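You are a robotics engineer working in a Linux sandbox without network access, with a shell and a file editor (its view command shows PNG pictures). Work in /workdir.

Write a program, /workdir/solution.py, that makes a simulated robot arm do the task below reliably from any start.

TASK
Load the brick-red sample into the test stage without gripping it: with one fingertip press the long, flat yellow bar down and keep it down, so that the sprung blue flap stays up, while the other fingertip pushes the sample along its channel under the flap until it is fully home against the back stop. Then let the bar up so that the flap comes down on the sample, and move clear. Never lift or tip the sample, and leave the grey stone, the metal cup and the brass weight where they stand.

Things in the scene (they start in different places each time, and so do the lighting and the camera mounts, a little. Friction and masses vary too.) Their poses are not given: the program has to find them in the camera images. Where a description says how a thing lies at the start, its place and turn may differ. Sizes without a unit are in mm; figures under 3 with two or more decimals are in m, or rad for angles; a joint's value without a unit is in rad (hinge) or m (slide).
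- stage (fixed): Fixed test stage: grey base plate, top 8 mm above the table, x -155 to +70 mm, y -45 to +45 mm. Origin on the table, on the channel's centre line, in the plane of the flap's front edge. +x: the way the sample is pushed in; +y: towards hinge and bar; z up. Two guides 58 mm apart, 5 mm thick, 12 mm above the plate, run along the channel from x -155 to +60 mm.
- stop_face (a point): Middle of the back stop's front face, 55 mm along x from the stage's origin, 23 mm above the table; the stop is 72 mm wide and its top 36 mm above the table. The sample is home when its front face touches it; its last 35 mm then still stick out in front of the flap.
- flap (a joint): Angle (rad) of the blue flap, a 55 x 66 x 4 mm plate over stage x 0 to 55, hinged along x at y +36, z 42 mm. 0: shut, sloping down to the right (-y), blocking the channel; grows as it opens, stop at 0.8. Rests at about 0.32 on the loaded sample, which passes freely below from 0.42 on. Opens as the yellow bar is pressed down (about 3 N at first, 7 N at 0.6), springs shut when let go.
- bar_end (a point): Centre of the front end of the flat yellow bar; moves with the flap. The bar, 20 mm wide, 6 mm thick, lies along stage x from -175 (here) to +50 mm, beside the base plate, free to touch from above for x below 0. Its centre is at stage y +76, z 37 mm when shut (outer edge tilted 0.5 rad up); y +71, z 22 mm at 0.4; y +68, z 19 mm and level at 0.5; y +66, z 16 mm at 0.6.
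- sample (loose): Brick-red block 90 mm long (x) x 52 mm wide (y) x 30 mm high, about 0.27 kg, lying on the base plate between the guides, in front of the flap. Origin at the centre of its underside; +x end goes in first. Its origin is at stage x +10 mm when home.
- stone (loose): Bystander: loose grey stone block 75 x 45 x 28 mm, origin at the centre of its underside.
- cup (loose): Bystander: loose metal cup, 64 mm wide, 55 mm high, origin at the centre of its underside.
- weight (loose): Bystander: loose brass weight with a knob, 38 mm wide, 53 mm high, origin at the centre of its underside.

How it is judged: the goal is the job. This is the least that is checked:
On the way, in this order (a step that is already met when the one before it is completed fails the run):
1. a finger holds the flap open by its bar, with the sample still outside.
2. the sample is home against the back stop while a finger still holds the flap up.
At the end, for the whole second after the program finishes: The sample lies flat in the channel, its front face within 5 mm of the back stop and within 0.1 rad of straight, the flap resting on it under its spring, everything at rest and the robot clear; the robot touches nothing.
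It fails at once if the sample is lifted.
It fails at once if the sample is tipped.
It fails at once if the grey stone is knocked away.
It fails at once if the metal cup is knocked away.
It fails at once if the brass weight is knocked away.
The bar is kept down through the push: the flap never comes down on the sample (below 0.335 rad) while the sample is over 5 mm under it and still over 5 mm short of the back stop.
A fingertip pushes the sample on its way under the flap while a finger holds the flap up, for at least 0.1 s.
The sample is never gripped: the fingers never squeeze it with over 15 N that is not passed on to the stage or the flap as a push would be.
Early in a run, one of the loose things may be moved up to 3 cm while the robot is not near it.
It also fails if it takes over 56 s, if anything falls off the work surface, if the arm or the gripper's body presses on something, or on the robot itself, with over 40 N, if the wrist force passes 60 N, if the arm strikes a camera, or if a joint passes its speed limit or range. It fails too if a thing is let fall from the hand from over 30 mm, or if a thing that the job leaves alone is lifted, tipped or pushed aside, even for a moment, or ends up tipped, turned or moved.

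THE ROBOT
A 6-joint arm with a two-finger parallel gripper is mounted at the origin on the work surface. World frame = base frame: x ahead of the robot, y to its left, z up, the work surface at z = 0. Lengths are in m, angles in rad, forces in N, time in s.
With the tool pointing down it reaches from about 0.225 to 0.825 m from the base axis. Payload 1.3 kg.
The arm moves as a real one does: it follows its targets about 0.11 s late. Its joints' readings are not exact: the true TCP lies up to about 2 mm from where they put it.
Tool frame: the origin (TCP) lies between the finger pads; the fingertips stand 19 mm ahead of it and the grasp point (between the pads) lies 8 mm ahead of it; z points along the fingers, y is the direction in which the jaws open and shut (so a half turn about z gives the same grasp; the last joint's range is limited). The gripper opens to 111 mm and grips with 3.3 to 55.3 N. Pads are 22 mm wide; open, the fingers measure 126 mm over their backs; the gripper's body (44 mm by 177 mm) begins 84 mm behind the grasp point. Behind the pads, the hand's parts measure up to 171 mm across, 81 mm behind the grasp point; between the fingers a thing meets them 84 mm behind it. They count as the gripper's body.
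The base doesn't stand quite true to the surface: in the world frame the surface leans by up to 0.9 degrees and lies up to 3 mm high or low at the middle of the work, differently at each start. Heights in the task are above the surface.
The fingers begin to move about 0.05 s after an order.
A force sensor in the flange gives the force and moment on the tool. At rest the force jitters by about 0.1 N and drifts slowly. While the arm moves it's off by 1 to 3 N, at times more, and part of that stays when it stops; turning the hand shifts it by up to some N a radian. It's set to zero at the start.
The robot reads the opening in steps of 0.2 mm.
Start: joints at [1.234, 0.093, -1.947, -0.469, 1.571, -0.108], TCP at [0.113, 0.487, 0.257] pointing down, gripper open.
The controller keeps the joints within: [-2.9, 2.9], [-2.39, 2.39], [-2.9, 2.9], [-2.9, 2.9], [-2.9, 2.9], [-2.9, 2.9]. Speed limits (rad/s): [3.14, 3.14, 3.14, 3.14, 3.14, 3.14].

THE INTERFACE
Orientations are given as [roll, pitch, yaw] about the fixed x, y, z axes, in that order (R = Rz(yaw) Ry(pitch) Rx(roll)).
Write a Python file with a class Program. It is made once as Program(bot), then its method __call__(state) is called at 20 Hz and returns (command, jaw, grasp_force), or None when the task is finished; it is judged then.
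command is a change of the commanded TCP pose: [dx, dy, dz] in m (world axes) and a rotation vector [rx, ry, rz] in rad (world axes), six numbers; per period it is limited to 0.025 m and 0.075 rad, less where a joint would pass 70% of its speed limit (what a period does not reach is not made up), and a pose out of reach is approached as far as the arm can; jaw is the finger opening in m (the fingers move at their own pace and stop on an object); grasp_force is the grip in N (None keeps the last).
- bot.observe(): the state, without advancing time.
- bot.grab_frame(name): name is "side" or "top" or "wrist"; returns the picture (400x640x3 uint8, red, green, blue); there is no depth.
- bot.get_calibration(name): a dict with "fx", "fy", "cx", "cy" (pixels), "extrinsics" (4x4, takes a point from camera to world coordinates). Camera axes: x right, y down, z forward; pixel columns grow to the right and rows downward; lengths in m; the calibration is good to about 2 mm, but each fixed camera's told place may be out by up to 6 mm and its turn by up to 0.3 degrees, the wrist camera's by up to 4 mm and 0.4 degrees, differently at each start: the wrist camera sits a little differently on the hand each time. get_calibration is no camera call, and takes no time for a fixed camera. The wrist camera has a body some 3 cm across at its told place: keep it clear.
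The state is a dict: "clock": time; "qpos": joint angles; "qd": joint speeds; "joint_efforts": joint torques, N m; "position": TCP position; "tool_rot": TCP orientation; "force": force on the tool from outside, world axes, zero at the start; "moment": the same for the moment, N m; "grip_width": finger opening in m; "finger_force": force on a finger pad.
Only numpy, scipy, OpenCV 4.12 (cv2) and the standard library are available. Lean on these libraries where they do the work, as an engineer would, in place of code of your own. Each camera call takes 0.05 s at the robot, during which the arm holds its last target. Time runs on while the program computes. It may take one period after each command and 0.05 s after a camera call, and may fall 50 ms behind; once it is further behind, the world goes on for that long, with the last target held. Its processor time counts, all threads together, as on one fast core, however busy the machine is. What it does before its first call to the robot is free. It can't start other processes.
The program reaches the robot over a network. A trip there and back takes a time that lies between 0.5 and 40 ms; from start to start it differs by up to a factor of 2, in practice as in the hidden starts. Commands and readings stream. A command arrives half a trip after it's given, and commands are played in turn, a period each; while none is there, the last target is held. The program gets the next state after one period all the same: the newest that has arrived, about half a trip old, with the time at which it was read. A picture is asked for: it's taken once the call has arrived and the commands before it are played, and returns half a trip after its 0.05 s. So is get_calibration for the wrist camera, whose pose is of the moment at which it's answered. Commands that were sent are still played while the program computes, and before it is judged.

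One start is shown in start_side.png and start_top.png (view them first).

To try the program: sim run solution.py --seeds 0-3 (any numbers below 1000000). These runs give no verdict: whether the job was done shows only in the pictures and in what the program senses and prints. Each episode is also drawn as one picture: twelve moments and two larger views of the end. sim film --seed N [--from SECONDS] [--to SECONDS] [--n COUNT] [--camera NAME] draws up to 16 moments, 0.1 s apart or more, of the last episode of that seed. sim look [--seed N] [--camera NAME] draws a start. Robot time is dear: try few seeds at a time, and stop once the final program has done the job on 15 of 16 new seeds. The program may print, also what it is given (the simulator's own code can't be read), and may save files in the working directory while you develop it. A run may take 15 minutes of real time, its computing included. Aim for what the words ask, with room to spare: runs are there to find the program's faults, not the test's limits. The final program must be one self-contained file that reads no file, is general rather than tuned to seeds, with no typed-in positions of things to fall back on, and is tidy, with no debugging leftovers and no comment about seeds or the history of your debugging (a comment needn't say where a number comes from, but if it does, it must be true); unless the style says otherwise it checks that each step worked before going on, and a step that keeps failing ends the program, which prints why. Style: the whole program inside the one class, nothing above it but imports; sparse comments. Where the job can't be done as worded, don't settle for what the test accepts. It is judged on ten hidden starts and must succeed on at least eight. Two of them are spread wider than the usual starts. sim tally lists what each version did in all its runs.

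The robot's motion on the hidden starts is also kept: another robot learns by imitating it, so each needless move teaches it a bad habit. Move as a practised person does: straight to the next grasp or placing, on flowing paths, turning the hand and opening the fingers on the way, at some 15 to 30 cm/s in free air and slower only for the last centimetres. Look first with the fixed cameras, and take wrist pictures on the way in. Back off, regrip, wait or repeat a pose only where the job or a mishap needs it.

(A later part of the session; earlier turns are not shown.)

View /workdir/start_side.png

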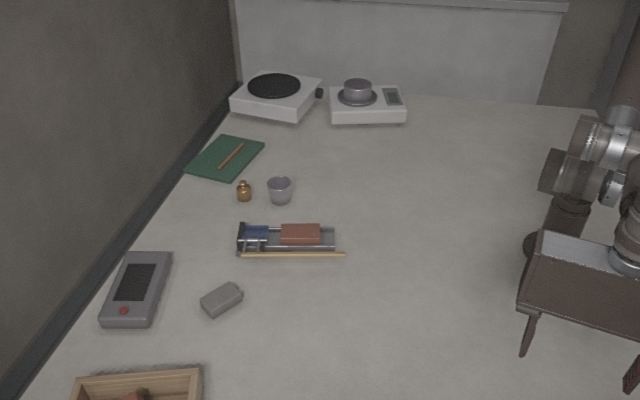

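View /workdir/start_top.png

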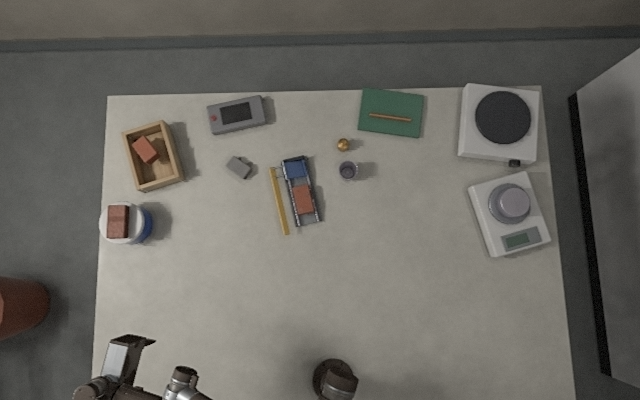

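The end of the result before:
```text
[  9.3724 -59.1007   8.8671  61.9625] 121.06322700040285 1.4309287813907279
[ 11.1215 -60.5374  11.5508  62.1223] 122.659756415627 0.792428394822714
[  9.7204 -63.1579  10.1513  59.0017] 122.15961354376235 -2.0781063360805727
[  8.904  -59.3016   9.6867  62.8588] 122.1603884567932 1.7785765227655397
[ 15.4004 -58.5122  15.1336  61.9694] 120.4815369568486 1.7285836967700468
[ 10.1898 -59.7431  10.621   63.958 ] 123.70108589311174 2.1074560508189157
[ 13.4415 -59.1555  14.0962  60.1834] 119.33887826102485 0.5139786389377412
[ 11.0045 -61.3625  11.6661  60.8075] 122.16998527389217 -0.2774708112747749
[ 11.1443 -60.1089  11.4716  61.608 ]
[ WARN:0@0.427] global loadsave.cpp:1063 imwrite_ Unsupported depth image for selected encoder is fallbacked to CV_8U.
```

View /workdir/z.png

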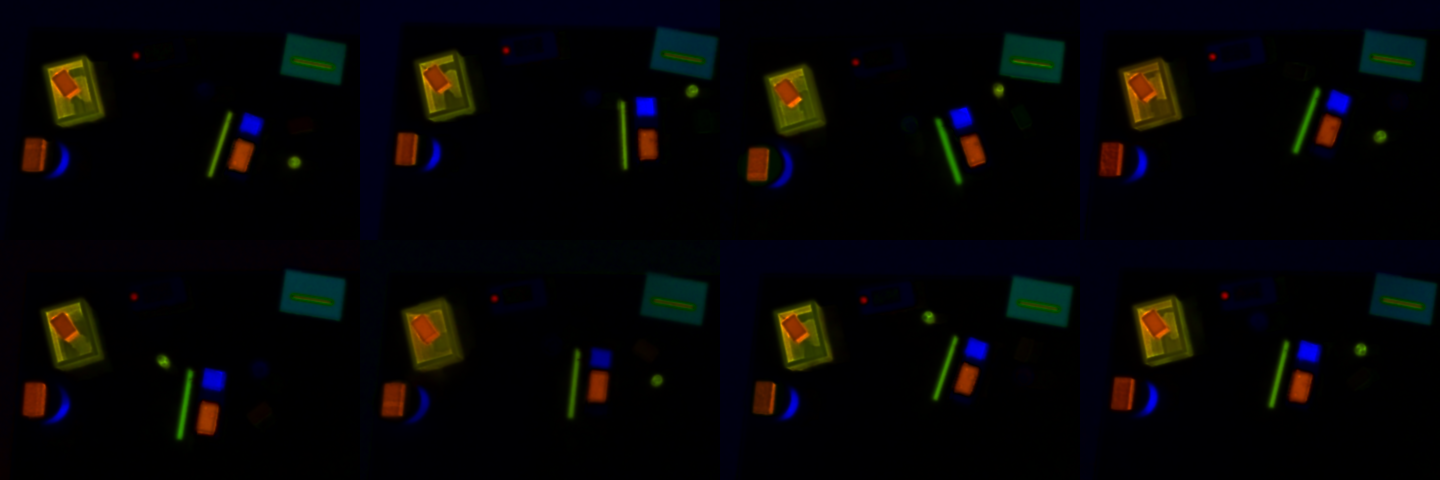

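```bash
cd /workdir; cat > solution.py <<'E'
import itertools

import cv2
import numpy as np
from scipy.interpolate import BPoly
from scipy.ndimage import gaussian_filter1d, map_coordinates
from scipy.optimize import least_squares
from scipy.spatial.transform import Rotation


class Program:
    """Holds the yellow bar down with one fingertip and pushes the sample home with the other."""

    DT = 0.05
    LAG = 0.11
    ACCEL = 0.5
    OPEN = 0.111
    TIP = 0.019                       # fingertips ahead of the TCP
    FINGER_HALF_WIDTH = 0.011
    FINGER_THICKNESS = 0.0075

    # Stage frame.
    HINGE = np.array([0.0, 0.036, 0.042])
    BAR_FRONT, BAR_BACK = -0.175, 0.050
    SAMPLE_HALF = 0.045
    HOME = 0.010
    HOLD_ANGLE = 0.58
    SPAN = 0.069                      # between the two fingertips' centres
    GAP = 0.007                       # left behind the sample on the way down
    LOOK_HEIGHT = 0.095

    class Failure(Exception):
        pass

    def __init__(self, bot):
        self.bot = bot
        self.jaw = self.OPEN
        self.speed = 0.0
        self.script = self.job()

    def __call__(self, state):
        self.state = state
        try:
            return next(self.script), self.jaw, 40.0
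        except StopIteration:
            return None
        except self.Failure as why:
            print("Stopped:", why)
            return None

    # ---- geometry ----

    @staticmethod
    def frame(position, rotation):
        matrix = np.eye(4)
        matrix[:3, :3], matrix[:3, 3] = rotation.as_matrix(), position
        return matrix

    def tool_frame(self, state):
        return self.frame(state["position"], Rotation.from_euler("xyz", state["tool_rot"]))

    @staticmethod
    def place(pose, points):
        """Points of a level frame at pose (x, y, z, yaw), in its parent frame."""
        c, s = np.cos(pose[3]), np.sin(pose[3])
        return np.asarray(points) @ np.array([[c, s, 0], [-s, c, 0], [0, 0, 1]]) + pose[:3]

    def to_stage(self, point):
        return self.place([0, 0, 0, -self.stage[3]], point - self.stage[:3])

    def on_bar(self, angle, points):
        """Stage coordinates of points given along, across and above the bar's centre line."""
        level = np.asarray(points) + [0.0, 0.0324, -0.0233]
        return Rotation.from_rotvec([0.5 - angle, 0, 0]).apply(level) + self.HINGE

    @staticmethod
    def project(camera, points):
        pose = camera["extrinsics"]
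        local = (points - pose[:3, 3]) @ pose[:3, :3]
        return local[..., :2] / local[..., 2:] * [camera["fx"], camera["fy"]] + [camera["cx"], camera["cy"]]

    @staticmethod
    def back_project(camera, pixel, height):
        pose = camera["extrinsics"]
        ray = pose[:3, :3] @ [(pixel[0] - camera["cx"]) / camera["fx"], (pixel[1] - camera["cy"]) / camera["fy"], 1]
        return pose[:3, 3] + ray * (height - pose[2, 3]) / ray[2]

    # ---- vision ----

    @staticmethod
    def colour_maps(image):
        smooth = cv2.GaussianBlur(image.astype(np.float32), (0, 0), 0.7)
        table = np.median(smooth[::8, ::8].reshape(-1, 3), axis=0)
        r, g, b = cv2.split(smooth / table)
        total = r + g + b + 0.1
        return {"yellow": (g - b - np.maximum(r - g - (g - b), 0)) / total,
                "red": (r - g - np.maximum(g - b, 0)) / total,
                "blue": (b - r) / total,
                "warm": r - b}

    @staticmethod
    def read(values, pixels, outside=0.0):
        return map_coordinates(values, [pixels[..., 1], pixels[..., 0]], order=1, cval=outside)

    def search_stage(self, maps, camera):
        """Rough stage pose: a blue patch with a thin yellow line beside it and red in front of it."""
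        along = np.linspace(self.BAR_FRONT + 0.01, self.BAR_BACK - 0.01, 20)
        lines = np.array([[[x, y, 0.038] for x in along] for y in (0.076, 0.050, 0.102, 0.0)])
        count, _, stats, centres = cv2.connectedComponentsWithStats((maps["blue"] > 0.08).astype(np.uint8))
        yaws = np.radians(np.arange(-180, 180, 1.5))
        turned = np.array([self.place([0, 0, 0, yaw], lines - [0.0275, 0.005, 0]) for yaw in yaws])
        best, pose = 0.03, None
        for k in range(1, count):
            if not 60 < stats[k, cv2.CC_STAT_AREA] < 2000:
                continue
            flap = self.back_project(camera, centres[k], 0.03) * [1, 1, 0]
            pixels = self.project(camera, turned + flap)
            yellow = self.read(maps["yellow"], pixels[:, :3]).clip(0, 0.15).mean(axis=2)
            red = (self.read(maps["red"], pixels[:, 3]) > 0.04).sum(axis=1)
            score = (yellow[:, 0] - yellow[:, 1] - yellow[:, 2]) * (red >= 5)
            if score.max() > best:
                best, yaw = score.max(), yaws[score.argmax()]
                pose = np.append(self.place([*flap, yaw], [-0.0275, -0.005, 0]), yaw)
        return pose

    def search_sample(self, maps, camera, stage):
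        """Rough place of the sample along the channel, from the longest red run in it."""
        xs = np.arange(-0.19, 0.06, 0.001)
        points = np.array([[[x, y, 0.038] for x in xs] for y in (-0.01, 0.0, 0.01)])
        red = self.read(maps["red"], self.project(camera, self.place(stage, points))).mean(axis=0) > 0.03
        runs = np.flatnonzero(np.diff(np.r_[0, gaussian_filter1d(red * 1.0, 3) > 0.5, 0])).reshape(-1, 2)
        if not len(runs) or np.diff(runs).max() < 25:
            return None
        return np.array([xs[runs[np.diff(runs).argmax(), 0]] + self.SAMPLE_HALF, 0.0, 0.0, 0.0])

    def outline(self, camera, pose, corners, top_only):
        """Points on a box's silhouette, in its own frame, and their outward normals in the picture."""
        pixels = self.project(camera, self.place(pose, corners))
        hull = cv2.convexHull(pixels.astype(np.float32), returnPoints=False).ravel()
        points, normals = [np.empty((0, 3))], [np.empty((0, 2))]
        for a, b in zip(hull, np.roll(hull, -1)):
            length = np.linalg.norm(corners[b] - corners[a])
            if length < 0.015 or top_only and not a % 2 == b % 2 == 1:
                continue
            share = np.linspace(0.15, 0.85, 10) if length < 0.1 else np.linspace(0.02, 0.98, 30)
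            edge = pixels[b] - pixels[a]
            points.append(corners[a] + np.outer(share, corners[b] - corners[a]))
            normals.append(np.tile([edge[1], -edge[0]] / np.linalg.norm(edge), (len(share), 1)))
        return np.vstack(points), np.vstack(normals)

    def find_edges(self, maps, pixels, normals, reach):
        """Where warm colour gives way to grey along each normal, and which of these are distinct."""
        steps = np.arange(-reach, reach + 0.1, 0.5)
        profiles = self.read(maps["warm"], pixels[:, None] + normals[:, None] * steps[:, None], np.nan)
        fall = np.nan_to_num(-gaussian_filter1d(profiles, 1.5, axis=1, order=1, mode="nearest"))
        peak = fall[:, 1:-1].argmax(axis=1) + 1
        before, top, after = (fall[np.arange(len(fall)), peak + k] for k in (-1, 0, 1))
        shift = 0.25 * (before - after) / np.minimum(before - 2 * top + after, -1e-6)
        distinct = (top > 0.015) & (top >= before) & (top >= after)
        return pixels + normals * (steps[peak] + shift)[:, None], distinct

    def fit(self, maps, camera, stage, spread):
        """Stage pose and sample pose (in the stage) that put the bar's and sample's outlines on the picture's."""
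        bar = self.on_bar(0, list(itertools.product((self.BAR_FRONT, self.BAR_BACK), (-0.01, 0.01), (-0.003, 0.003))))
        block = np.array(list(itertools.product((-0.045, 0.045), (-0.026, 0.026), (0.008, 0.038))))
        sample = self.search_sample(maps, camera, stage)
        if sample is None:
            return None
        guess = prior = np.r_[stage, sample]
        sigma = np.r_[spread, 0.02, 0.003, 1e-4, 0.05]
        scale = camera["fx"] / np.linalg.norm(camera["extrinsics"][:3, 3] - stage[:3])

        def pixels_of(p, bar_points, block_points):
            return self.project(camera, self.place(p[:4], np.vstack([bar_points, self.place(p[4:], block_points)])))

        for reach in (0.018, 0.005, 0.002):
            block_pose = np.append(self.place(guess[:4], guess[4:7]), guess[3] + guess[7])
            bar_points, bar_normals = self.outline(camera, guess[:4], bar, False)
            block_points, block_normals = self.outline(camera, block_pose, block, True)
            normals = np.vstack([bar_normals, block_normals])
            edges, seen = self.find_edges(maps, pixels_of(guess, bar_points, block_points), normals,
                                          max(reach * scale, 3))

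            def misfit(p):
                return ((pixels_of(p, bar_points, block_points) - edges) * normals).sum(axis=1)[seen]

            guess = least_squares(lambda p: np.r_[misfit(p), (p - prior) / sigma], guess, loss="soft_l1",
                                  x_scale=sigma, ftol=1e-3, max_nfev=12).x
        good = np.flatnonzero(seen)[np.abs(misfit(guess)) < 1.5]
        self.dbg = (pixels_of(guess, bar_points, block_points), edges, seen, misfit(guess))
        if (good < len(bar_points)).sum() < 20 or (good >= len(bar_points)).sum() < 12:
            return None
        return guess[:4], guess[4:]

    def survey(self):
        for name in ("top", "side", "top"):
            maps, camera = self.colour_maps(self.bot.grab_frame(name)), self.bot.get_calibration(name)
            rough = self.search_stage(maps, camera)
            found = rough is not None and self.fit(maps, camera, rough, [0.02, 0.02, 0.0005, 0.1])
            if found:
                self.stage, self.sample = found
                return
        raise self.Failure("the fixed cameras do not show the stage with its sample")

    def calibrate_wrist(self):
        """Corrects the wrist camera's told place on the hand by where it sees the open fingertips."""
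        grey = self.bot.grab_frame("wrist").mean(axis=2).astype(np.float32)
        camera = dict(self.bot.get_calibration("wrist"))
        state = self.bot.observe()
        camera["extrinsics"] = np.linalg.inv(self.tool_frame(state)) @ camera["extrinsics"]
        self.wrist = camera
        side = state["grip_width"] / 2 + 0.0053
        tips = np.array([[self.FINGER_HALF_WIDTH, y, self.TIP] for y in (-side, side)])
        seen = []
        for u, v in self.project(camera, tips).round().astype(int) - 25:
            patch = cv2.resize(grey[v:v + 50, u:u + 50], None, fx=4, fy=4)
            dark = patch < 0.55 * np.median(patch[:20]) + 0.45 * np.percentile(patch, 10)
            row = np.argmax(dark.sum(axis=1) > 12)
            if not 0 < row < 190 or not dark[row + 3].any():
                return
            seen.append([u + (np.flatnonzero(dark[row + 3]).mean() + 0.5) / 4 - 0.5, v + row / 4 - 0.5])

        def moved(p):
            return {**camera, "extrinsics": camera["extrinsics"] @ self.frame(p[:3], Rotation.from_rotvec(p[3:]))}

        sigma = np.repeat([0.002, 0.003], 3)
        best = least_squares(lambda p: np.r_[(self.project(moved(p), tips) - seen).ravel() / 0.4, p / sigma],
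                             np.zeros(6), x_scale=sigma)
        if best.cost < 12:
            self.wrist = moved(best.x)

    def wrist_picture(self):
        before = self.state
        image = self.bot.grab_frame("wrist")
        after = self.state = self.bot.observe()
        share = np.clip(1 - self.DT / max(after["clock"] - before["clock"], self.DT), 0, 1)
        hand = self.tool_frame(after)
        hand[:3, 3] = before["position"] + share * (after["position"] - before["position"])
        return self.colour_maps(image), {**self.wrist, "extrinsics": hand @ self.wrist["extrinsics"]}

    # ---- motion ----

    def tip_pose(self, x, y, z):
        """TCP position that puts the bar's fingertip at a point of the stage."""
        return self.place(self.stage, [x, y - self.SPAN / 2, z + self.TIP])

    def press_pose(self, x, angle):
        """TCP position at which the fingertip's sole holds the bar at this angle."""
        _, y, z = self.on_bar(angle, [0, 0, 0.003])
        return self.tip_pose(x, y - 0.001, z + 0.0035 * abs(np.tan(0.5 - angle)))

    def step_to(self, position, rotation):
        command = np.r_[position - self.position, (rotation * self.rotation.inv()).as_rotvec()]
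        self.position, self.rotation = position, rotation
        return command

    def follow(self, controls, top_speed, end_speed=0.0, turn_by=1.0, until=None):
        """Moves along a Bezier curve from the present target, turning the hand square to the stage."""
        path = BPoly(np.array([self.position, *controls])[:, None], [0, 1])(np.linspace(0, 1, 100))
        arc = np.r_[0, np.linalg.norm(np.diff(path, axis=0), axis=1).cumsum()]
        start = self.rotation
        turn = (Rotation.from_euler("xyz", [np.pi, 0, self.stage[3]]) * start.inv()).as_rotvec()
        done = 0.0
        while done < arc[-1] - 1e-4:
            slowing = self.ACCEL * self.DT / 2
            braking = np.sqrt((end_speed + slowing) ** 2 + 2 * self.ACCEL * (arc[-1] - done)) - slowing
            self.speed = min(self.speed + self.ACCEL * self.DT, top_speed, braking)
            done += self.speed * self.DT
            if end_speed == 0:
                done = min(done, arc[-1])
            over = max(done - arc[-1], 0) * (path[-1] - path[-2]) / (arc[-1] - arc[-2])
            share = min(done / (turn_by * arc[-1]), 1.0)
            yield self.step_to(np.array([np.interp(done, arc, axis) for axis in path.T]) + over,
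                               Rotation.from_rotvec(turn * share * (1.5 - 0.5 * share ** 2)) * start)
            if until and until():
                self.speed = 0.0
                return True
        return False

    def hold(self, seconds):
        self.speed = 0.0
        for _ in range(round(seconds / self.DT)):
            yield np.zeros(6)

    # ---- the job ----

    def start_x(self):
        return self.sample[0] - self.SAMPLE_HALF - self.GAP - self.FINGER_HALF_WIDTH

    def job(self):
        self.survey()
        self.calibrate_wrist()
        state = self.bot.observe()
        self.position, self.rotation = state["position"].copy(), Rotation.from_euler("xyz", state["tool_rot"])
        up = np.array([0, 0, 1.0])
        look = self.tip_pose(self.start_x(), 0.074, self.LOOK_HEIGHT)
        yield from self.follow([look + 0.11 * up, look + 0.07 * up, look], 0.28, 0.08, 0.92)
        for k in range(3):
            maps, camera = self.wrist_picture()
            found = self.fit(maps, camera, self.stage, [0.01, 0.01, 0.004, 0.03])
            print(found)
            yield from self.hold(0.5)
E
cat > wrap.py <<'E'


import pickle as _pk, time as _tm
_P = Program
class _Bot:
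    def __init__(s,b,log): s.b=b; s.log=log
    def observe(s):
        r=s.b.observe(); s.log.append(('obs',r)); return r
    def grab_frame(s,n):
        r=s.b.grab_frame(n); s.log.append(('img',n,r)); return r
    def get_calibration(s,n):
        r=s.b.get_calibration(n); s.log.append(('cal',n,r)); return r
class Program(_P):
    def __init__(s,bot):
        s.log=[]; _P.__init__(s,_Bot(bot,s.log))
    def fit(s,maps,camera,stage,spread,*a):
        t=_tm.process_time(); r=_P.fit(s,maps,camera,stage,spread,*a)
        s.log.append(('fit',camera,stage,spread,r,_tm.process_time()-t)); return r
    def __call__(s,st):
        s.log.append(('st',st))
        r=_P.__call__(s,st)
        s.log.append(('cmd',r,getattr(s,'position',None),getattr(s,'stage',None),getattr(s,'rotation',None)))
        if r is None:
            n='/workdir/d/r_%d.pkl'%_tm.time_ns(); print(n); _pk.dump(s.log,open(n,'wb'))
        return r
E
cat > t1.py <<'E'
import pickle,glob,numpy as np,cv2,time
from solution import Program
np.set_printoptions(precision=4,suppress=True,linewidth=150)
class B:
    def __init__(s,d):s.d=d
    def grab_frame(s,n):return s.d[n][0]
    def get_calibration(s,n):return s.d[n][1]
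    def observe(s):return s.d['st']
for f in sorted(glob.glob('d/p_*')):
    d=pickle.load(open(f,'rb'));p=Program(B(d))
    for n in('top','side'):
        t=time.process_time();m=p.colour_maps(d[n][0]);r=p.search_stage(m,d[n][1]);t1=time.process_time()
        print(n,r,r is not None and p.fit(m,d[n][1],r,[.02,.02,.0005,.1]),round(t1-t,3),round(time.process_time()-t1,3),np.std(p.dbg[3]).round(2))
    p.calibrate_wrist();print(p.wrist['extrinsics'][:3,3])
print(p.on_bar(0,[0,0,0]),p.on_bar(.4,[0,0,0]),p.on_bar(.5,[0,0,0]),p.on_bar(.6,[0,0,0]))
E
OMP_NUM_THREADS=1 python3 t1.py
```

```text
top [ 0.6001 -0.008   0.     -0.3142] (array([ 0.5993, -0.0012, -0.0001, -0.2843]), array([-0.0774,  0.0003,  0.    , -0.01  ])) 0.026 0.019 0.21
side [ 0.5972 -0.0044  0.     -0.3403] (array([ 0.6012,  0.0028, -0.    , -0.2861]), array([-0.0813,  0.0025, -0.    , -0.0169])) 0.017 0.016 0.17
[ 0.0797 -0.0069 -0.1473]
top [ 0.638  -0.103   0.      0.0262] (array([ 0.6367, -0.0963, -0.    ,  0.0651]), array([-0.0948, -0.0001,  0.    , -0.0127])) 0.02 0.017 0.2
side None False 0.017 0.0 0.2
[ 0.0766 -0.0064 -0.1454]
top [0.6174 0.0197 0.     0.288 ] (array([ 0.6176,  0.024 , -0.0001,  0.3179]), array([-0.0866, -0.0008,  0.    , -0.011 ])) 0.02 0.016 0.31
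side [0.6261 0.0095 0.     0.2618] (array([ 0.6242,  0.016 , -0.0001,  0.3268]), array([-0.0875,  0.0025, -0.    ,  0.0087])) 0.017 0.018 0.37
[ 0.0782 -0.0037 -0.146 ]
top [ 0.6706 -0.0313  0.     -0.3665] (array([ 0.6714, -0.0255, -0.0001, -0.3382]), array([-0.0704, -0.0001,  0.    , -0.0024])) 0.02 0.018 0.25
side [ 0.6604 -0.0296  0.     -0.3927] (array([ 0.6664, -0.024 , -0.    , -0.3282]), array([-0.0745,  0.0029, -0.    ,  0.0042])) 0.016 0.018 0.21
[ 0.0788 -0.0074 -0.146 ]
top [ 0.5379  0.1111  0.     -0.2094] (array([ 0.5389,  0.1167, -0.0001, -0.1514]), array([-0.0951, -0.0003, -0.    , -0.0136])) 0.023 0.016 0.26
side [ 0.5379  0.1122  0.     -0.2094] (array([ 0.5413,  0.1179, -0.0001, -0.1438]), array([-0.0985,  0.0022, -0.    , -0.0221])) 0.017 0.016 0.21
[ 0.074  -0.0074 -0.1482]
top [ 0.6207  0.0207  0.     -0.1309] (array([ 0.621 ,  0.0251, -0.0001, -0.0833]), array([-0.0637, -0.0001,  0.    , -0.0065])) 0.024 0.016 0.31
side [ 0.6232  0.0164  0.     -0.1571] (array([ 0.6256,  0.0247,  0.    , -0.0845]), array([-0.0667,  0.0009, -0.    , -0.011 ])) 0.017 0.018 0.19
[ 0.0776 -0.0075 -0.1436]
top [ 0.6517 -0.0005  0.     -0.3403] (array([ 0.6525,  0.0049, -0.0001, -0.2948]), array([-0.0772, -0.0004, -0.    , -0.0119])) 0.017 0.014 0.28
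side [ 0.6497 -0.0049  0.     -0.3665] (array([ 0.6566,  0.0023, -0.0001, -0.2786]), array([-0.0821, -0.0001,  0.    , -0.0155])) 0.015 0.016 0.18
[ 0.0761 -0.0064 -0.1497]
top [ 0.6356  0.0894  0.     -0.2356] (array([ 0.6349,  0.0949, -0.0001, -0.1845]), array([-0.0877, -0.0002, -0.    , -0.0014])) 0.02 0.015 0.25
side [ 0.6356  0.0884  0.     -0.2618] (array([ 0.6368,  0.0954, -0.    , -0.19  ]), array([-0.0906,  0.002 , -0.    , -0.0001])) 0.016 0.017 0.17
[ 0.0772 -0.0054 -0.1457]
[0.     0.0756 0.0371] [0.     0.0706 0.0221] [0.     0.0684 0.0187] [0.     0.0659 0.0156]
```

```bash
cd /workdir; sed -i 's/lines - \[0.0275, 0.005, 0\]/lines - [0.0275, 0, 0]/; s/\[-0.0275, -0.005, 0\]/[-0.0275, 0, 0]/' solution.py; cat solution.py wrap.py > dev.py; sim run dev.py --seeds 0-2
cat > a.py <<'E'
import pickle,glob,sys,numpy as np,cv2
from solution import Program
np.set_printoptions(precision=4,suppress=True,linewidth=170)
ims=[]
for f in sorted(glob.glob('d/r_*'))[-int(sys.argv[1]):]:
    L=pickle.load(open(f,'rb'));p=Program(None);row=[]
    for e in L:
        if e[0]=='img':im=e[2]
        if e[0]=='fit':
            r=p.fit(p.colour_maps(im),e[1],e[2],e[3]);print(f[-10:],r,round(e[5],3),np.std(p.dbg[3]).round(2))
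            if e[1]['extrinsics'][2,3]<.6:
                v=im[...,::-1].copy()
                for a,b,s in zip(*p.dbg[:3]):
                    cv2.circle(v,tuple(int(x) for x in a.round()),1,(0,255,0) if s else (0,0,255),-1)
                row.append(v)
    ims.append(np.hstack((row+row)[:2]))
cv2.imwrite('z.png',np.vstack(ims))
E
python3 a.py 3
cat > b.py <<'E'
import pickle,glob,sys,numpy as np
np.set_printoptions(precision=4,suppress=True,linewidth=170)
L=pickle.load(open(sorted(glob.glob('d/r_*'))[-int(sys.argv[1])],'rb'))
for e in L:
    if e[0] in('st','obs'):s=e[1];print(e[0],'%.3f'%s['clock'],s['position'],s['tool_rot'],s['force'].round(1),'%.4f'%s['grip_width'],end='\n' if e[0]=='obs' else ' ')
    elif e[0]=='cmd':print(e[2])
    else:print(e[0])
E
python3 b.py 1
```

View /workdir/z.png

```text
seed 0: ran (6.12 s)
  peaks (forces smoothed over 0.04 s; joint_speed as a share of its limit): {'wrist_N': 2.38, 'joint_speed': 0.21}
  printed:
    (array([ 6.62624186e-01, -2.51371850e-02, -8.15981754e-05, -3.43062114e-01]), array([-6.91909450e-02, -1.62475138e-04,  2.39926969e-05,  9.87950411e-03]))
    (array([ 6.63161679e-01, -2.60567683e-02, -7.37229891e-05, -3.43452035e-01]), array([-6.93213894e-02, -1.03842683e-04,  2.83094696e-05,  9.76777180e-03]))
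    (array([ 6.63162252e-01, -2.60169301e-02, -1.96756307e-05, -3.43857290e-01]), array([-6.93289993e-02, -5.51739383e-05,  2.85928036e-05,  1.06745983e-02]))
    /workdir/d/r_1799219136468266722.pkl
seed 1: ran (6.02 s)
  peaks (forces smoothed over 0.04 s; joint_speed as a share of its limit): {'wrist_N': 2.31, 'joint_speed': 0.23}
  printed:
    (array([ 0.62294935,  0.016649  , -0.00232429,  0.31066574]), array([-8.68196923e-02, -9.61958459e-04,  2.20805775e-05,  1.92515702e-03]))
    (array([ 0.62288549,  0.01699912, -0.00306107,  0.31237401]), array([-8.65407181e-02, -1.13051845e-03,  2.50808465e-05,  2.55219210e-04]))
    (array([ 0.62301339,  0.01674595, -0.00278796,  0.31112224]), array([-8.66627703e-02, -1.01197656e-03,  2.53344104e-05,  1.03728380e-03]))
    /workdir/d/r_1799219136291148855.pkl
seed 2: ran (5.87 s)
  peaks (forces smoothed over 0.04 s; joint_speed as a share of its limit): {'wrist_N': 2.54, 'joint_speed': 0.24}
  printed:
    (array([ 0.59147819, -0.00092355, -0.00353993, -0.2882282 ]), array([-7.72802572e-02, -5.23865003e-04,  2.23963849e-05, -1.81103020e-02]))
    (array([ 0.59176213, -0.00112368, -0.0032298 , -0.28840837]), array([-7.73386162e-02, -5.07844396e-04,  2.47042960e-05, -1.74424985e-02]))
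    (array([ 0.591822  , -0.00112182, -0.00326022, -0.28770802]), array([-7.73218865e-02, -4.86358722e-04,  2.50548673e-05, -1.85760756e-02]))
    /workdir/d/r_1799219136668186196.pkl
seed 0 drawn, picture: /workdir/pics/film_11_0.png
seed 1 drawn, picture: /workdir/pics/film_11_1.png
seed 2 drawn, picture: /workdir/pics/film_11_2.png
3 run
148855.pkl (array([ 0.6176,  0.024 , -0.0001,  0.3181]), array([-0.0866, -0.0008,  0.    , -0.0111])) 0.016 0.31
148855.pkl (array([ 0.6229,  0.0166, -0.0023,  0.3107]), array([-0.0868, -0.001 ,  0.    ,  0.0019])) 0.016 0.8
148855.pkl (array([ 0.6229,  0.017 , -0.0031,  0.3124]), array([-0.0865, -0.0011,  0.    ,  0.0003])) 0.012 0.82
148855.pkl (array([ 0.623 ,  0.0167, -0.0028,  0.3111]), array([-0.0867, -0.001 ,  0.    ,  0.001 ])) 0.02 0.82
266722.pkl (array([ 0.6715, -0.0255, -0.0001, -0.3381]), array([-0.0704, -0.0001,  0.    , -0.0025])) 0.012 0.25
266722.pkl (array([ 0.6626, -0.0251, -0.0001, -0.3431]), array([-0.0692, -0.0002,  0.    ,  0.0099])) 0.016 0.6
266722.pkl (array([ 0.6632, -0.0261, -0.0001, -0.3435]), array([-0.0693, -0.0001,  0.    ,  0.0098])) 0.016 0.64
266722.pkl (array([ 0.6632, -0.026 , -0.    , -0.3439]), array([-0.0693, -0.0001,  0.    ,  0.0107])) 0.012 0.65
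186196.pkl (array([ 0.5993, -0.0012, -0.0001, -0.2842]), array([-0.0775,  0.0003,  0.    , -0.0101])) 0.012 0.21
186196.pkl (array([ 0.5915, -0.0009, -0.0035, -0.2882]), array([-0.0773, -0.0005,  0.    , -0.0181])) 0.02 0.74
186196.pkl (array([ 0.5918, -0.0011, -0.0032, -0.2884]), array([-0.0773, -0.0005,  0.    , -0.0174])) 0.02 0.76
186196.pkl (array([ 0.5918, -0.0011, -0.0033, -0.2877]), array([-0.0773, -0.0005,  0.    , -0.0186])) 0.02 0.78
st 0.000 [0.1122 0.4833 0.2474] [-3.1367  0.0272  1.3409] [0. 0. 0.] 0.1111 img
cal
fit
img
cal
obs 0.200 [0.1121 0.4834 0.2474] [-3.136   0.0271  1.3411] [-0.4  0.1  0. ] 0.1111
obs 0.200 [0.1121 0.4834 0.2474] [-3.136   0.0271  1.3411] [-0.4  0.1  0. ] 0.1111
[0.1129 0.4824 0.2474]
st 0.250 [0.1119 0.4825 0.2459] [-3.1356  0.0314  1.3409] [ 0.1 -0.9 -2.1] 0.1111 [0.1146 0.4806 0.2472]
st 0.300 [0.1122 0.4835 0.2478] [-3.1362  0.0261  1.341 ] [-0.1  0.1  0.3] 0.1111 [0.1171 0.4778 0.2471]
st 0.350 [0.112  0.4832 0.2471] [-3.1358  0.028   1.3392] [-0.4 -0.1 -0.6] 0.1111 [0.1204 0.474  0.2469]
st 0.400 [0.1118 0.4824 0.2465] [-3.1339  0.0293  1.3336] [-0.3  0.  -2.1] 0.1111 [0.1245 0.4694 0.2466]
st 0.450 [0.1129 0.4823 0.2492] [-3.1358  0.0207  1.3239] [ 0.2  0.1 -1. ] 0.1111 [0.1295 0.4638 0.2462]
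st 0.500 [0.1146 0.4807 0.2517] [-3.1346  0.0134  1.3084] [-2.1  0.5 -0.2] 0.1111 [0.1353 0.4573 0.2458]
st 0.550 [0.1198 0.4764 0.2526] [-3.139   0.0108  1.2832] [-0.   0.6  0. ] 0.1111 [0.142  0.4498 0.2454]
st 0.600 [0.1248 0.4713 0.2531] [-3.141   0.0091  1.2536] [-0.7  0.2 -0.7] 0.1111 [0.1495 0.4414 0.2448]
st 0.650 [0.1297 0.4657 0.2531] [-3.1399  0.0078  1.2194] [-1.7  1.1 -0.3] 0.1111 [0.1578 0.4321 0.2442]
st 0.700 [0.136  0.4588 0.2529] [-3.1412  0.0071  1.1794] [ 0.4  0.5 -0.1] 0.1111 [0.1669 0.4219 0.2435]
st 0.750 [0.143  0.4512 0.2526] [3.1412 0.0065 1.1343] [-0.3 -0.5 -0.9] 0.1111 [0.1762 0.4114 0.2428]
st 0.800 [0.1508 0.4426 0.2521] [3.1404 0.0057 1.0841] [-1.2 -0.1  0.9] 0.1111 [0.1856 0.401  0.242 ]
st 0.850 [0.1594 0.4332 0.2516] [3.1391 0.0048 1.029 ] [-0.6 -0.3 -0.4] 0.1111 [0.1949 0.3906 0.2412]
st 0.900 [0.1685 0.4232 0.2511] [3.138  0.0038 0.971 ] [-0.1 -1.4 -0.1] 0.1111 [0.2042 0.3802 0.2404]
st 0.950 [0.1778 0.413  0.2504] [3.137  0.0027 0.9122] [-0.9 -0.4 -0.1] 0.1111 [0.2135 0.3697 0.2396]
st 1.000 [0.1871 0.4026 0.2498] [3.1362 0.0017 0.8532] [-0.8 -0.   0.5] 0.1111 [0.2228 0.3593 0.2387]
st 1.050 [0.1964 0.3923 0.249 ] [3.1354 0.0005 0.7947] [-0.7 -1.2 -0.3] 0.1111 [0.2321 0.3489 0.2378]
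st 1.100 [0.2058 0.3819 0.2483] [ 3.1348 -0.0006  0.7368] [-0.7 -1.  -0.1] 0.1111 [0.2414 0.3385 0.2369]
st 1.150 [0.2151 0.3715 0.2475] [ 3.1342 -0.0017  0.6795] [-1.3 -1.5  0.9] 0.1111 [0.2507 0.328  0.2359]
st 1.200 [0.2244 0.3612 0.2467] [ 3.1337 -0.0028  0.6233] [-2.1 -1.  -0.7] 0.1111 [0.26   0.3176 0.2348]
st 1.250 [0.2338 0.3508 0.2458] [ 3.1333 -0.0039  0.5679] [-1.3 -1.4 -1.2] 0.1111 [0.2693 0.3072 0.2338]
st 1.300 [0.2431 0.3404 0.2449] [ 3.133  -0.005   0.5137] [-1.2 -2.3 -0.9] 0.1111 [0.2786 0.2968 0.2326]
st 1.350 [0.2524 0.3301 0.2439] [ 3.1326 -0.0061  0.4605] [-2.5 -1.2 -1.8] 0.1111 [0.2878 0.2864 0.2314]
st 1.400 [0.2617 0.3197 0.2429] [ 3.1325 -0.0071  0.4085] [-0.6 -2.1 -1.9] 0.1111 [0.2971 0.276  0.2302]
st 1.450 [0.271  0.3094 0.2418] [ 3.1323 -0.0082  0.3578] [-1.4 -0.7 -1.8] 0.1111 [0.3064 0.2656 0.2289]
st 1.500 [0.2803 0.2991 0.2407] [ 3.1322 -0.0092  0.3085] [-1.  -1.7 -1.4] 0.1111 [0.3157 0.2552 0.2275]
st 1.550 [0.2896 0.2887 0.2395] [ 3.1322 -0.0102  0.2606] [-1.4 -0.5 -1.3] 0.1111 [0.325  0.2448 0.2261]
st 1.600 [0.2988 0.2784 0.2383] [ 3.1323 -0.0111  0.2141] [-1.4  0.2 -1.1] 0.1111 [0.3342 0.2344 0.2245]
st 1.650 [0.308  0.2679 0.2377] [ 3.1328 -0.0134  0.1692] [-2.1 -0.8 -0.9] 0.1111 [0.3435 0.2241 0.2229]
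st 1.700 [0.3173 0.2576 0.2376] [ 3.1344 -0.0174  0.1261] [-1.9 -1.6 -1.1] 0.1111 [0.3527 0.2137 0.2211]
st 1.750 [0.3268 0.2475 0.2372] [ 3.136  -0.0207  0.0846] [-2.  -1.7 -0.6] 0.1111 [0.362  0.2033 0.2192]
st 1.800 [0.336  0.237  0.2359] [ 3.136  -0.0218  0.045 ] [-2.4 -1.  -0.7] 0.1111 [0.3712 0.193  0.2172]
st 1.850 [0.3451 0.2268 0.2342] [ 3.1365 -0.0225  0.0074] [-1.9 -0.6 -1. ] 0.1111 [0.3804 0.1827 0.215 ]
st 1.900 [0.3541 0.2163 0.2322] [ 3.1365 -0.0228 -0.0284] [-2.7 -1.2  1.3] 0.1111 [0.3896 0.1724 0.2126]
st 1.950 [0.3626 0.2057 0.2293] [ 3.1357 -0.0214 -0.062 ] [-3.7 -0.7 -0.5] 0.1111 [0.3987 0.1621 0.2099]
st 2.000 [0.3708 0.1951 0.2261] [ 3.1348 -0.0195 -0.0935] [-3.5  0.1 -0.7] 0.1111 [0.4079 0.1519 0.207 ]
st 2.050 [0.3789 0.1846 0.2225] [ 3.1334 -0.017  -0.1239] [-2.3 -1.7 -0.5] 0.1111 [0.4169 0.1418 0.2038]
st 2.100 [0.3875 0.1743 0.2194] [ 3.133  -0.016  -0.1514] [-2.1 -0.8 -1.3] 0.1111 [0.4259 0.1317 0.2001]
st 2.150 [0.3968 0.1642 0.2169] [ 3.1335 -0.0171 -0.176 ] [-2.8 -1.1 -0.8] 0.1111 [0.4348 0.1218 0.1958]
st 2.200 [0.406  0.1542 0.214 ] [ 3.1337 -0.0178 -0.1981] [-2.8  0.1 -1.1] 0.1111 [0.4435 0.112  0.1908]
st 2.250 [0.4151 0.1442 0.2107] [ 3.1338 -0.0183 -0.2177] [-3.5 -1.4 -0.1] 0.1111 [0.4519 0.1026 0.1847]
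st 2.300 [0.4241 0.1343 0.2069] [ 3.1339 -0.0188 -0.2348] [-1.7 -0.9 -0.3] 0.1111 [0.4598 0.0938 0.1772]
st 2.350 [0.433  0.1245 0.2026] [ 3.134  -0.0195 -0.2491] [-2.4 -0.2 -0.1] 0.1111 [0.4664 0.0864 0.1682]
st 2.400 [0.4418 0.115  0.1974] [ 3.1341 -0.0203 -0.2608] [-3.5 -0.5  0.2] 0.1111 [0.471  0.0812 0.1581]
st 2.450 [0.4502 0.1059 0.1911] [ 3.1342 -0.0213 -0.2697] [-2.8 -1.  -0.2] 0.1111 [0.4736 0.0782 0.1479]
st 2.500 [0.4577 0.0973 0.1834] [ 3.1345 -0.0217 -0.2768] [-2.3 -1.1 -0.1] 0.1111 [0.4749 0.0768 0.1384]
st 2.550 [0.4643 0.0893 0.1747] [ 3.1344 -0.0216 -0.2835] [-3.5 -1.3 -0.3] 0.1111 [0.4754 0.0763 0.13  ]
st 2.600 [0.4711 0.0817 0.1669] [ 3.1345 -0.027  -0.2912] [-1.3 -1.8  0.1] 0.1111 [0.4755 0.0761 0.1228]
st 2.650 [0.4749 0.077  0.1586] [ 3.1272 -0.0333 -0.2929] [-2.1 -1.1 -0.4] 0.1111 [0.4755 0.0761 0.1168]
st 2.700 [0.4757 0.079  0.149 ] [ 3.1386 -0.0267 -0.2915] [-2.5 -0.4 -0.8] 0.1111 [0.4755 0.0761 0.1121]
st 2.750 [0.4759 0.078  0.1407] [ 3.1329 -0.0273 -0.2893] [-2.6 -0.2 -1.6] 0.1111 img
obs 2.842 [0.4763 0.0785 0.1291] [ 3.1366 -0.0256 -0.2889] [-2.4 -1.1 -1.8] 0.1111
fit
[0.4755 0.0761 0.1121]
st 2.892 [0.4758 0.0785 0.1252] [ 3.1363 -0.0238 -0.2885] [-3.5 -0.6 -1.9] 0.1111 [0.4755 0.0761 0.1121]
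st 2.942 [0.4765 0.0786 0.1243] [ 3.1376 -0.0261 -0.2878] [-2.7 -0.5 -1.1] 0.1111 [0.4755 0.0761 0.1121]
st 2.992 [0.4772 0.0787 0.1243] [ 3.1383 -0.0286 -0.2874] [-2.1 -1.  -0.3] 0.1111 [0.4755 0.0761 0.1121]
st 3.042 [0.4773 0.0787 0.1239] [ 3.1382 -0.0285 -0.2871] [-2.5 -1.  -0.4] 0.1111 [0.4755 0.0761 0.1121]
st 3.092 [0.4774 0.0787 0.1236] [ 3.1379 -0.0285 -0.2867] [-2.4 -0.9 -0.7] 0.1111 [0.4755 0.0761 0.1121]
st 3.142 [0.4775 0.0787 0.1235] [ 3.1376 -0.0288 -0.2864] [-2.5 -1.3 -0.4] 0.1111 [0.4755 0.0761 0.1121]
st 3.192 [0.4774 0.0787 0.1232] [ 3.1373 -0.0284 -0.2862] [-2.6 -1.  -0.4] 0.1111 [0.4755 0.0761 0.1121]
st 3.242 [0.4774 0.0787 0.123 ] [ 3.1372 -0.0283 -0.2861] [-2.3 -1.3 -0.3] 0.1111 [0.4755 0.0761 0.1121]
st 3.292 [0.4771 0.0786 0.1226] [ 3.1367 -0.0275 -0.2859] [-2.3 -1.2 -0.5] 0.1111 [0.4755 0.0761 0.1121]
st 3.342 [0.4769 0.0787 0.1224] [ 3.1364 -0.0269 -0.2858] [-2.1 -1.3 -0.1] 0.1111 img
obs 3.442 [0.4769 0.0787 0.1222] [ 3.1361 -0.0267 -0.2854] [-2.2 -1.1 -0.1] 0.1111
fit
[0.4755 0.0761 0.1121]
st 3.492 [0.4769 0.0787 0.1222] [ 3.1361 -0.0268 -0.2853] [-2.4 -1.3 -0.4] 0.1111 [0.4755 0.0761 0.1121]
st 3.542 [0.477  0.0789 0.1222] [ 3.1362 -0.0271 -0.2849] [-2.  -1.1 -0.2] 0.1111 [0.4755 0.0761 0.1121]
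st 3.592 [0.4769 0.0792 0.1222] [ 3.1361 -0.027  -0.2842] [-2.1 -1.3 -0.2] 0.1111 [0.4755 0.0761 0.1121]
st 3.642 [0.4769 0.0795 0.1221] [ 3.1361 -0.027  -0.2836] [-2.3 -1.2  0. ] 0.1111 [0.4755 0.0761 0.1121]
st 3.692 [0.4768 0.0798 0.1221] [ 3.1361 -0.027  -0.2829] [-2.3 -1.2 -0.1] 0.1111 [0.4755 0.0761 0.1121]
st 3.742 [0.4768 0.0801 0.1221] [ 3.1361 -0.027  -0.2823] [-2.3 -1.3 -0.3] 0.1111 [0.4755 0.0761 0.1121]
st 3.792 [0.4767 0.0804 0.1221] [ 3.1361 -0.027  -0.2817] [-2.5 -1.1 -0.2] 0.1111 [0.4755 0.0761 0.1121]
st 3.842 [0.4767 0.0807 0.1221] [ 3.1361 -0.0269 -0.281 ] [-2.7 -0.9  0.1] 0.1111 [0.4755 0.0761 0.1121]
st 3.892 [0.4766 0.081  0.1221] [ 3.136  -0.0269 -0.2803] [-2.4 -0.9 -0.1] 0.1111 [0.4755 0.0761 0.1121]
st 3.942 [0.4766 0.0814 0.1221] [ 3.1361 -0.027  -0.2796] [-2.1 -0.8 -0. ] 0.1111 img
obs 4.033 [0.4764 0.082  0.1221] [ 3.1361 -0.0269 -0.2784] [-2.2 -1.2 -0.5] 0.1111
fit
[0.4755 0.0761 0.1121]
st 4.083 [0.4764 0.0821 0.1221] [ 3.1362 -0.0269 -0.2782] [-2.2 -1.3 -0.4] 0.1111 [0.4755 0.0761 0.1121]
st 4.133 [0.4765 0.0818 0.1221] [ 3.1356 -0.0271 -0.2784] [-2.4 -1.3 -0.2] 0.1111 [0.4755 0.0761 0.1121]
st 4.183 [0.4764 0.082  0.1221] [ 3.1359 -0.027  -0.2782] [-2.6 -0.9 -0.1] 0.1111 [0.4755 0.0761 0.1121]
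st 4.233 [0.4765 0.0819 0.1221] [ 3.1357 -0.0271 -0.2784] [-2.7 -1.2 -0.1] 0.1111 [0.4755 0.0761 0.1121]
st 4.283 [0.4764 0.0819 0.1221] [ 3.1358 -0.0271 -0.2783] [-2.2 -1.  -0.1] 0.1111 [0.4755 0.0761 0.1121]
st 4.333 [0.4764 0.082  0.1221] [ 3.1358 -0.027  -0.2782] [-2.1 -1.  -0.2] 0.1111 [0.4755 0.0761 0.1121]
st 4.383 [0.4765 0.0819 0.1221] [ 3.1356 -0.0271 -0.2783] [-2.2 -1.2 -0. ] 0.1111 [0.4755 0.0761 0.1121]
st 4.433 [0.4764 0.082  0.1221] [ 3.1359 -0.027  -0.2782] [-2.2 -0.9 -0.1] 0.1111 [0.4755 0.0761 0.1121]
st 4.483 [0.4764 0.0819 0.1221] [ 3.1356 -0.0271 -0.2784] [-2.3 -1.  -0. ] 0.1111 [0.4755 0.0761 0.1121]
st 4.533 [0.4764 0.082  0.1221] [ 3.1358 -0.0271 -0.2782] [-2.3 -0.8  0. ] 0.1111 [0.4755 0.0761 0.1121]
```

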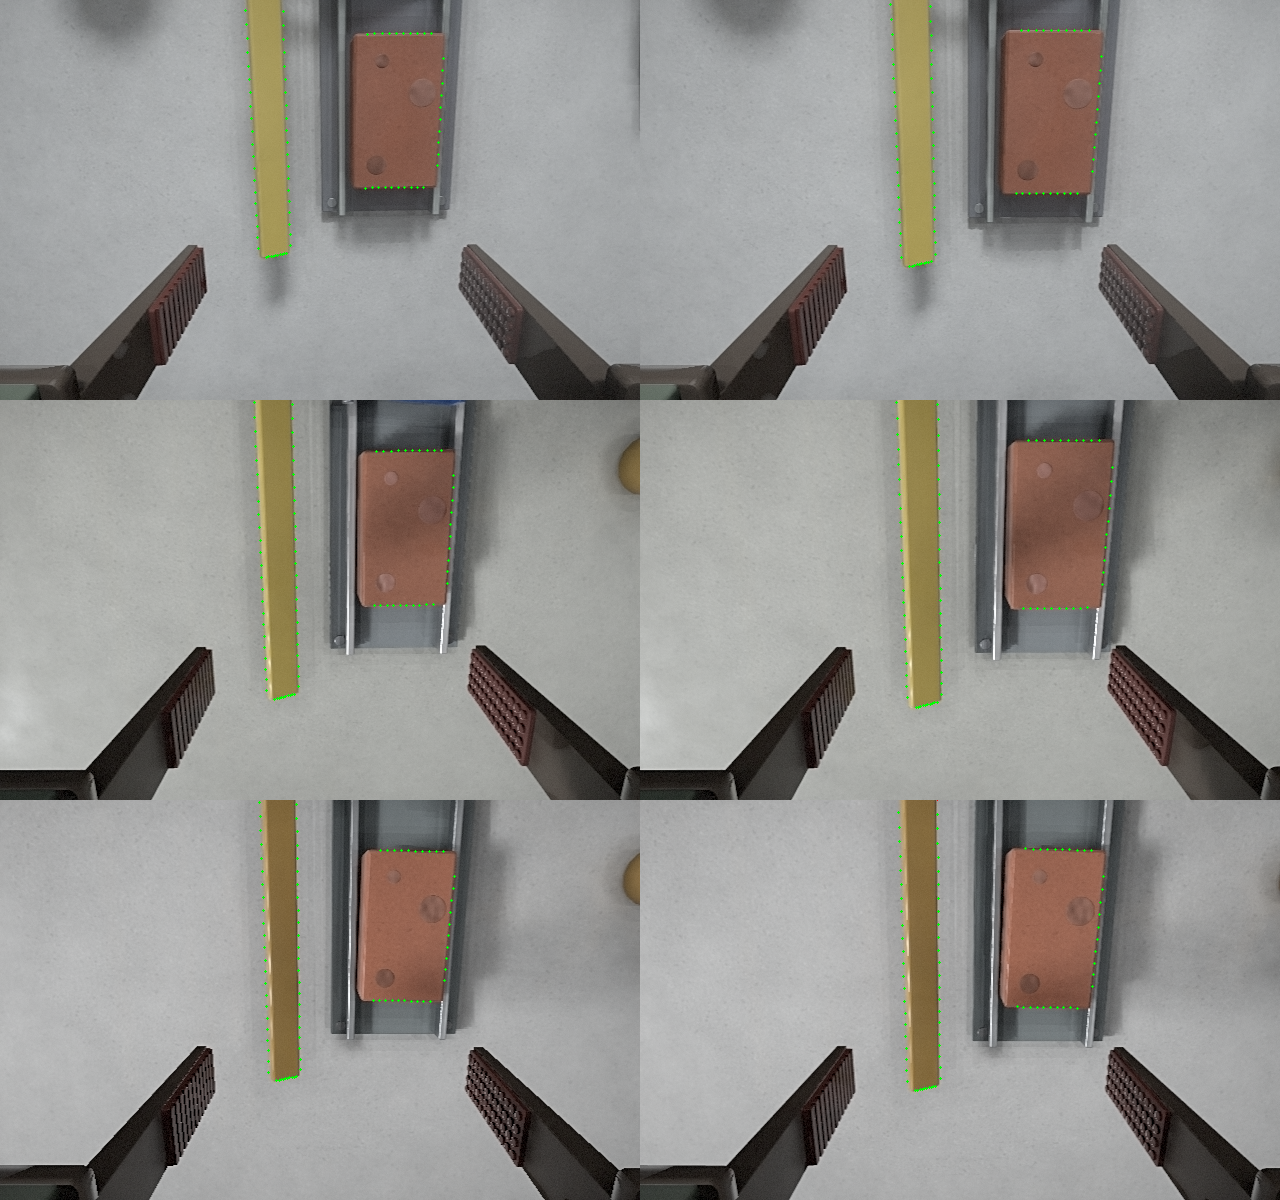

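```bash
cd /workdir; cat > c.py <<'E'
import pickle,glob,sys,numpy as np
from solution import Program
np.set_printoptions(precision=1,suppress=True,linewidth=170)
for f in sorted(glob.glob('d/r_*'))[-3:]:
    L=pickle.load(open(f,'rb'));T=[];C=[];S=[];TS=[];c=np.array([.113,.487,.257]);p=Program(None)
    for e in L:
        if e[0] in('st','obs'):t=e[1]['clock'];TS.append(t);S.append(e[1]['position'])
        if e[0]=='cmd' and e[1]:c=c+e[1][0][:3];T.append(t);C.append(c)
        if e[0]=='img':im=e[2]
        if e[0]=='fit' and e[1]['extrinsics'][2,3]<.6:
            p.fit(p.colour_maps(im),e[1],e[2],e[3]);a,b,s,m=p.dbg;r=np.full(len(s),np.nan);r[s]=m
    print(r)
    T,C,S,TS=map(np.array,(T,C,S,TS))
    def err(d):return S-np.array([np.interp(TS-d,T,C[:,k]) for k in range(3)]).T
    ds=np.arange(.1,.3,.002);d=ds[np.argmin([(err(d)**2).sum() for d in ds])];print('delay',d,'first',TS[:4]*1e3, np.diff(TS)[np.diff(TS)>.055]*1e3)
    E=err(d)*1e3
    print(np.c_[TS,E][::3].T)
E
python3 c.py
```

```text
[ 0.1  0.  -0.1 -0.  -0.1 -0.1 -0.   0.   0.1  0.1  1.3  1.3  1.3  1.3  1.3  1.3  1.4  1.3  1.3  1.4  1.4  1.4  1.4  1.5  1.5  1.5  1.5  1.5  1.5  1.5  nan  nan  nan
  nan  nan  nan  nan  nan  nan  nan  nan  nan  nan  nan  nan  nan  nan  nan  nan  nan  nan  nan  nan  nan  nan  nan  nan  nan  nan  nan  1.6  1.6  1.5  1.5  1.6  1.5
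  1.5  1.5  1.4  1.5  1.5  1.4  1.4  1.5  1.5  1.4  1.4  1.4  1.4  1.4  0.1  0.   0.  -0.2  0.  -0.  -0.  -0.   0.1 -0.  -0.4 -0.3 -0.4 -0.4 -0.4 -0.5 -0.5 -0.5 -0.3
 -0.4 -0.5 -0.3 -0.3 -0.4 -0.5 -0.4 -0.2 -0.3 -0.3 -0.3]
delay 0.1920000000000001 first [  0. 200. 200. 250.] [200.   91.7 100.   91.6]
[[ 0.   0.2  0.4  0.6  0.7  0.8  1.   1.1  1.3  1.4  1.6  1.8  1.9  2.   2.2  2.4  2.5  2.6  2.8  3.   3.1  3.3  3.4  3.6  3.8  3.9  4.1  4.3  4.4  4.6]
 [-4.1 -4.2 -3.2 -0.6  0.7  1.3  1.3  1.4  1.4  1.4  1.4  1.3  1.5  0.7 -2.5 -2.4 -2.3 -2.2  1.1  1.4  1.8  1.1  0.7  0.5  0.4  0.4  0.4  0.4  0.4  0.4]
 [-0.1 -0.1 -0.3  1.5 -0.2 -0.7 -0.3 -0.3 -0.3 -0.3 -0.3 -0.4 -0.4 -0.8 -1.3 -1.  -0.6 -1.2 -5.8 -6.1 -4.2 -4.4 -2.6 -0.6 -0.1  0.1  0.1  0.2  0.2  0.2]
 [-7.3 -7.5 -6.7 -0.6  0.2  0.6  1.   1.2  1.3  1.4  1.4  1.8  4.4  3.7  0.1  0.4  0.5  0.6  4.9  5.1  4.3  2.4  1.3  0.7  0.5  0.5  0.5  0.5  0.5  0.5]]
[ 0.  -0.   0.   0.1 -0.  -0.1 -0.  -0.  -0.1 -0.   0.8  1.1  0.9  0.8  1.   0.6  1.   1.   1.   1.1  1.   1.   1.   1.1  1.   1.1  1.1  1.2  1.1  1.2  1.2  1.2  1.1
  nan  nan  nan  nan  nan  nan  nan  nan  nan  nan  nan  nan  nan  nan  nan  nan  nan  nan  nan  nan  nan  nan  nan  nan  1.3  1.3  1.1  1.2  1.1  1.1  1.1  1.1  1.1
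  1.   1.1  1.1  0.9  1.1  1.1  1.1  1.   0.9  0.9  1.   1.   0.9  1.  -0.   0.  -0.1 -0.2 -0.   0.   0.   0.2  0.  -0.  -0.4 -0.3 -0.3 -0.4 -0.4 -0.4 -0.5 -0.5 -0.6
 -0.7 -0.4 -0.3 -0.4 -0.4 -0.3 -0.4 -0.2 -0.3 -0.4 -0.4]
delay 0.1980000000000001 first [  0. 200. 200. 250.] [200.   91.7  91.6 100. ]
[[ 0.   0.2  0.4  0.6  0.7  0.8  1.   1.1  1.3  1.4  1.6  1.8  1.9  2.   2.2  2.4  2.5  2.6  2.8  3.   3.1  3.3  3.4  3.6  3.8  3.9  4.1  4.3  4.4  4.6  4.7]
 [-1.7 -1.6 -1.7 -0.3  0.9  1.8  1.8  2.   2.1  2.2  2.1  1.4 -1.3 -1.2 -1.2 -1.1 -1.  -0.7 -1.3  0.9  1.6  2.   1.2  0.7  0.4  0.4  0.4  0.3  0.3  0.3  0.3]
 [-1.  -0.9 -0.9  0.9 -0.5 -0.9 -0.5 -0.4 -0.4 -0.3 -0.5 -0.8 -2.  -1.6 -1.2 -0.9 -0.6 -0.3 -0.5 -4.8 -1.6 -1.3 -0.6  0.2  0.5  0.5  0.5  0.7  0.7  0.7  0.7]
 [-1.1 -1.   0.2  3.4  2.   2.1  2.3  2.4  2.4  2.4  4.8  5.1  1.6  1.9  2.   2.   2.1  1.9  1.7  4.6  7.1  4.5  2.3  1.2  0.6  0.5  0.5  0.5  0.5  0.5  0.5]]
[ 0.2  0.  -0.  -0.  -0.  -0.  -0.1 -0.1 -0.1  0.1  1.3  1.4  1.3  1.2  1.2  1.2  1.4  1.3  1.   1.   1.3  1.3  1.2  1.1  1.4  1.4  1.3  1.3  1.4  1.4  1.5  1.5  nan
  nan  nan  nan  nan  nan  nan  nan  nan  nan  nan  nan  nan  nan  nan  nan  nan  nan  nan  nan  nan  nan  nan  nan  nan  nan  1.4  1.5  1.4  1.4  1.4  1.4  1.4  1.4
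  1.4  1.4  1.4  1.4  1.4  1.4  1.4  1.4  1.3  1.3  1.3  1.2  1.3  1.2 -0.1 -0.   0.  -0.  -0.1  0.   0.  -0.   0.   0.2 -0.3 -0.5 -0.4 -0.5 -0.6 -0.4 -0.3 -0.4 -0.4
 -0.5 -0.3 -0.3 -0.3 -0.4 -0.4 -0.3 -0.3 -0.4 -0.5 -0.4]
delay 0.1960000000000001 first [  0. 200. 200. 250.] [200.   91.7 100.   91.6]
[[  0.    0.2   0.4   0.6   0.7   0.8   1.    1.1   1.3   1.4   1.6   1.8   1.9   2.    2.2   2.4   2.5   2.6   2.8   3.    3.1   3.3   3.5   3.6   3.8   3.9   4.1
    4.3   4.4]
 [ -1.6  -2.   -2.2  -1.8  -0.8  -0.1  -0.1  -0.    0.    0.    0.    0.1  -0.3  -3.2  -3.5  -3.4  -3.5   0.3  -0.2   0.7   1.    0.6   0.4   0.4   0.2   0.1  -0.
   -0.   -0.1]
 [ -2.8  -3.5  -3.5  -0.9  -1.5  -1.7  -1.2  -1.   -0.8  -0.6  -0.4  -0.1  -0.2  -1.   -0.6  -0.1   0.5  -4.7  -1.3  -1.   -1.   -1.1  -1.   -0.2   0.7   1.6   2.1
    2.2   2.3]
 [ -9.6 -11.  -10.4  -3.8  -2.5  -2.1  -1.8  -1.6  -1.5  -1.4  -1.4   1.7   1.6  -1.9  -2.3  -2.4  -2.7   1.9   2.2   2.6   1.8   1.    0.5   0.5   0.5   0.5   0.4
    0.5   0.5]]
```

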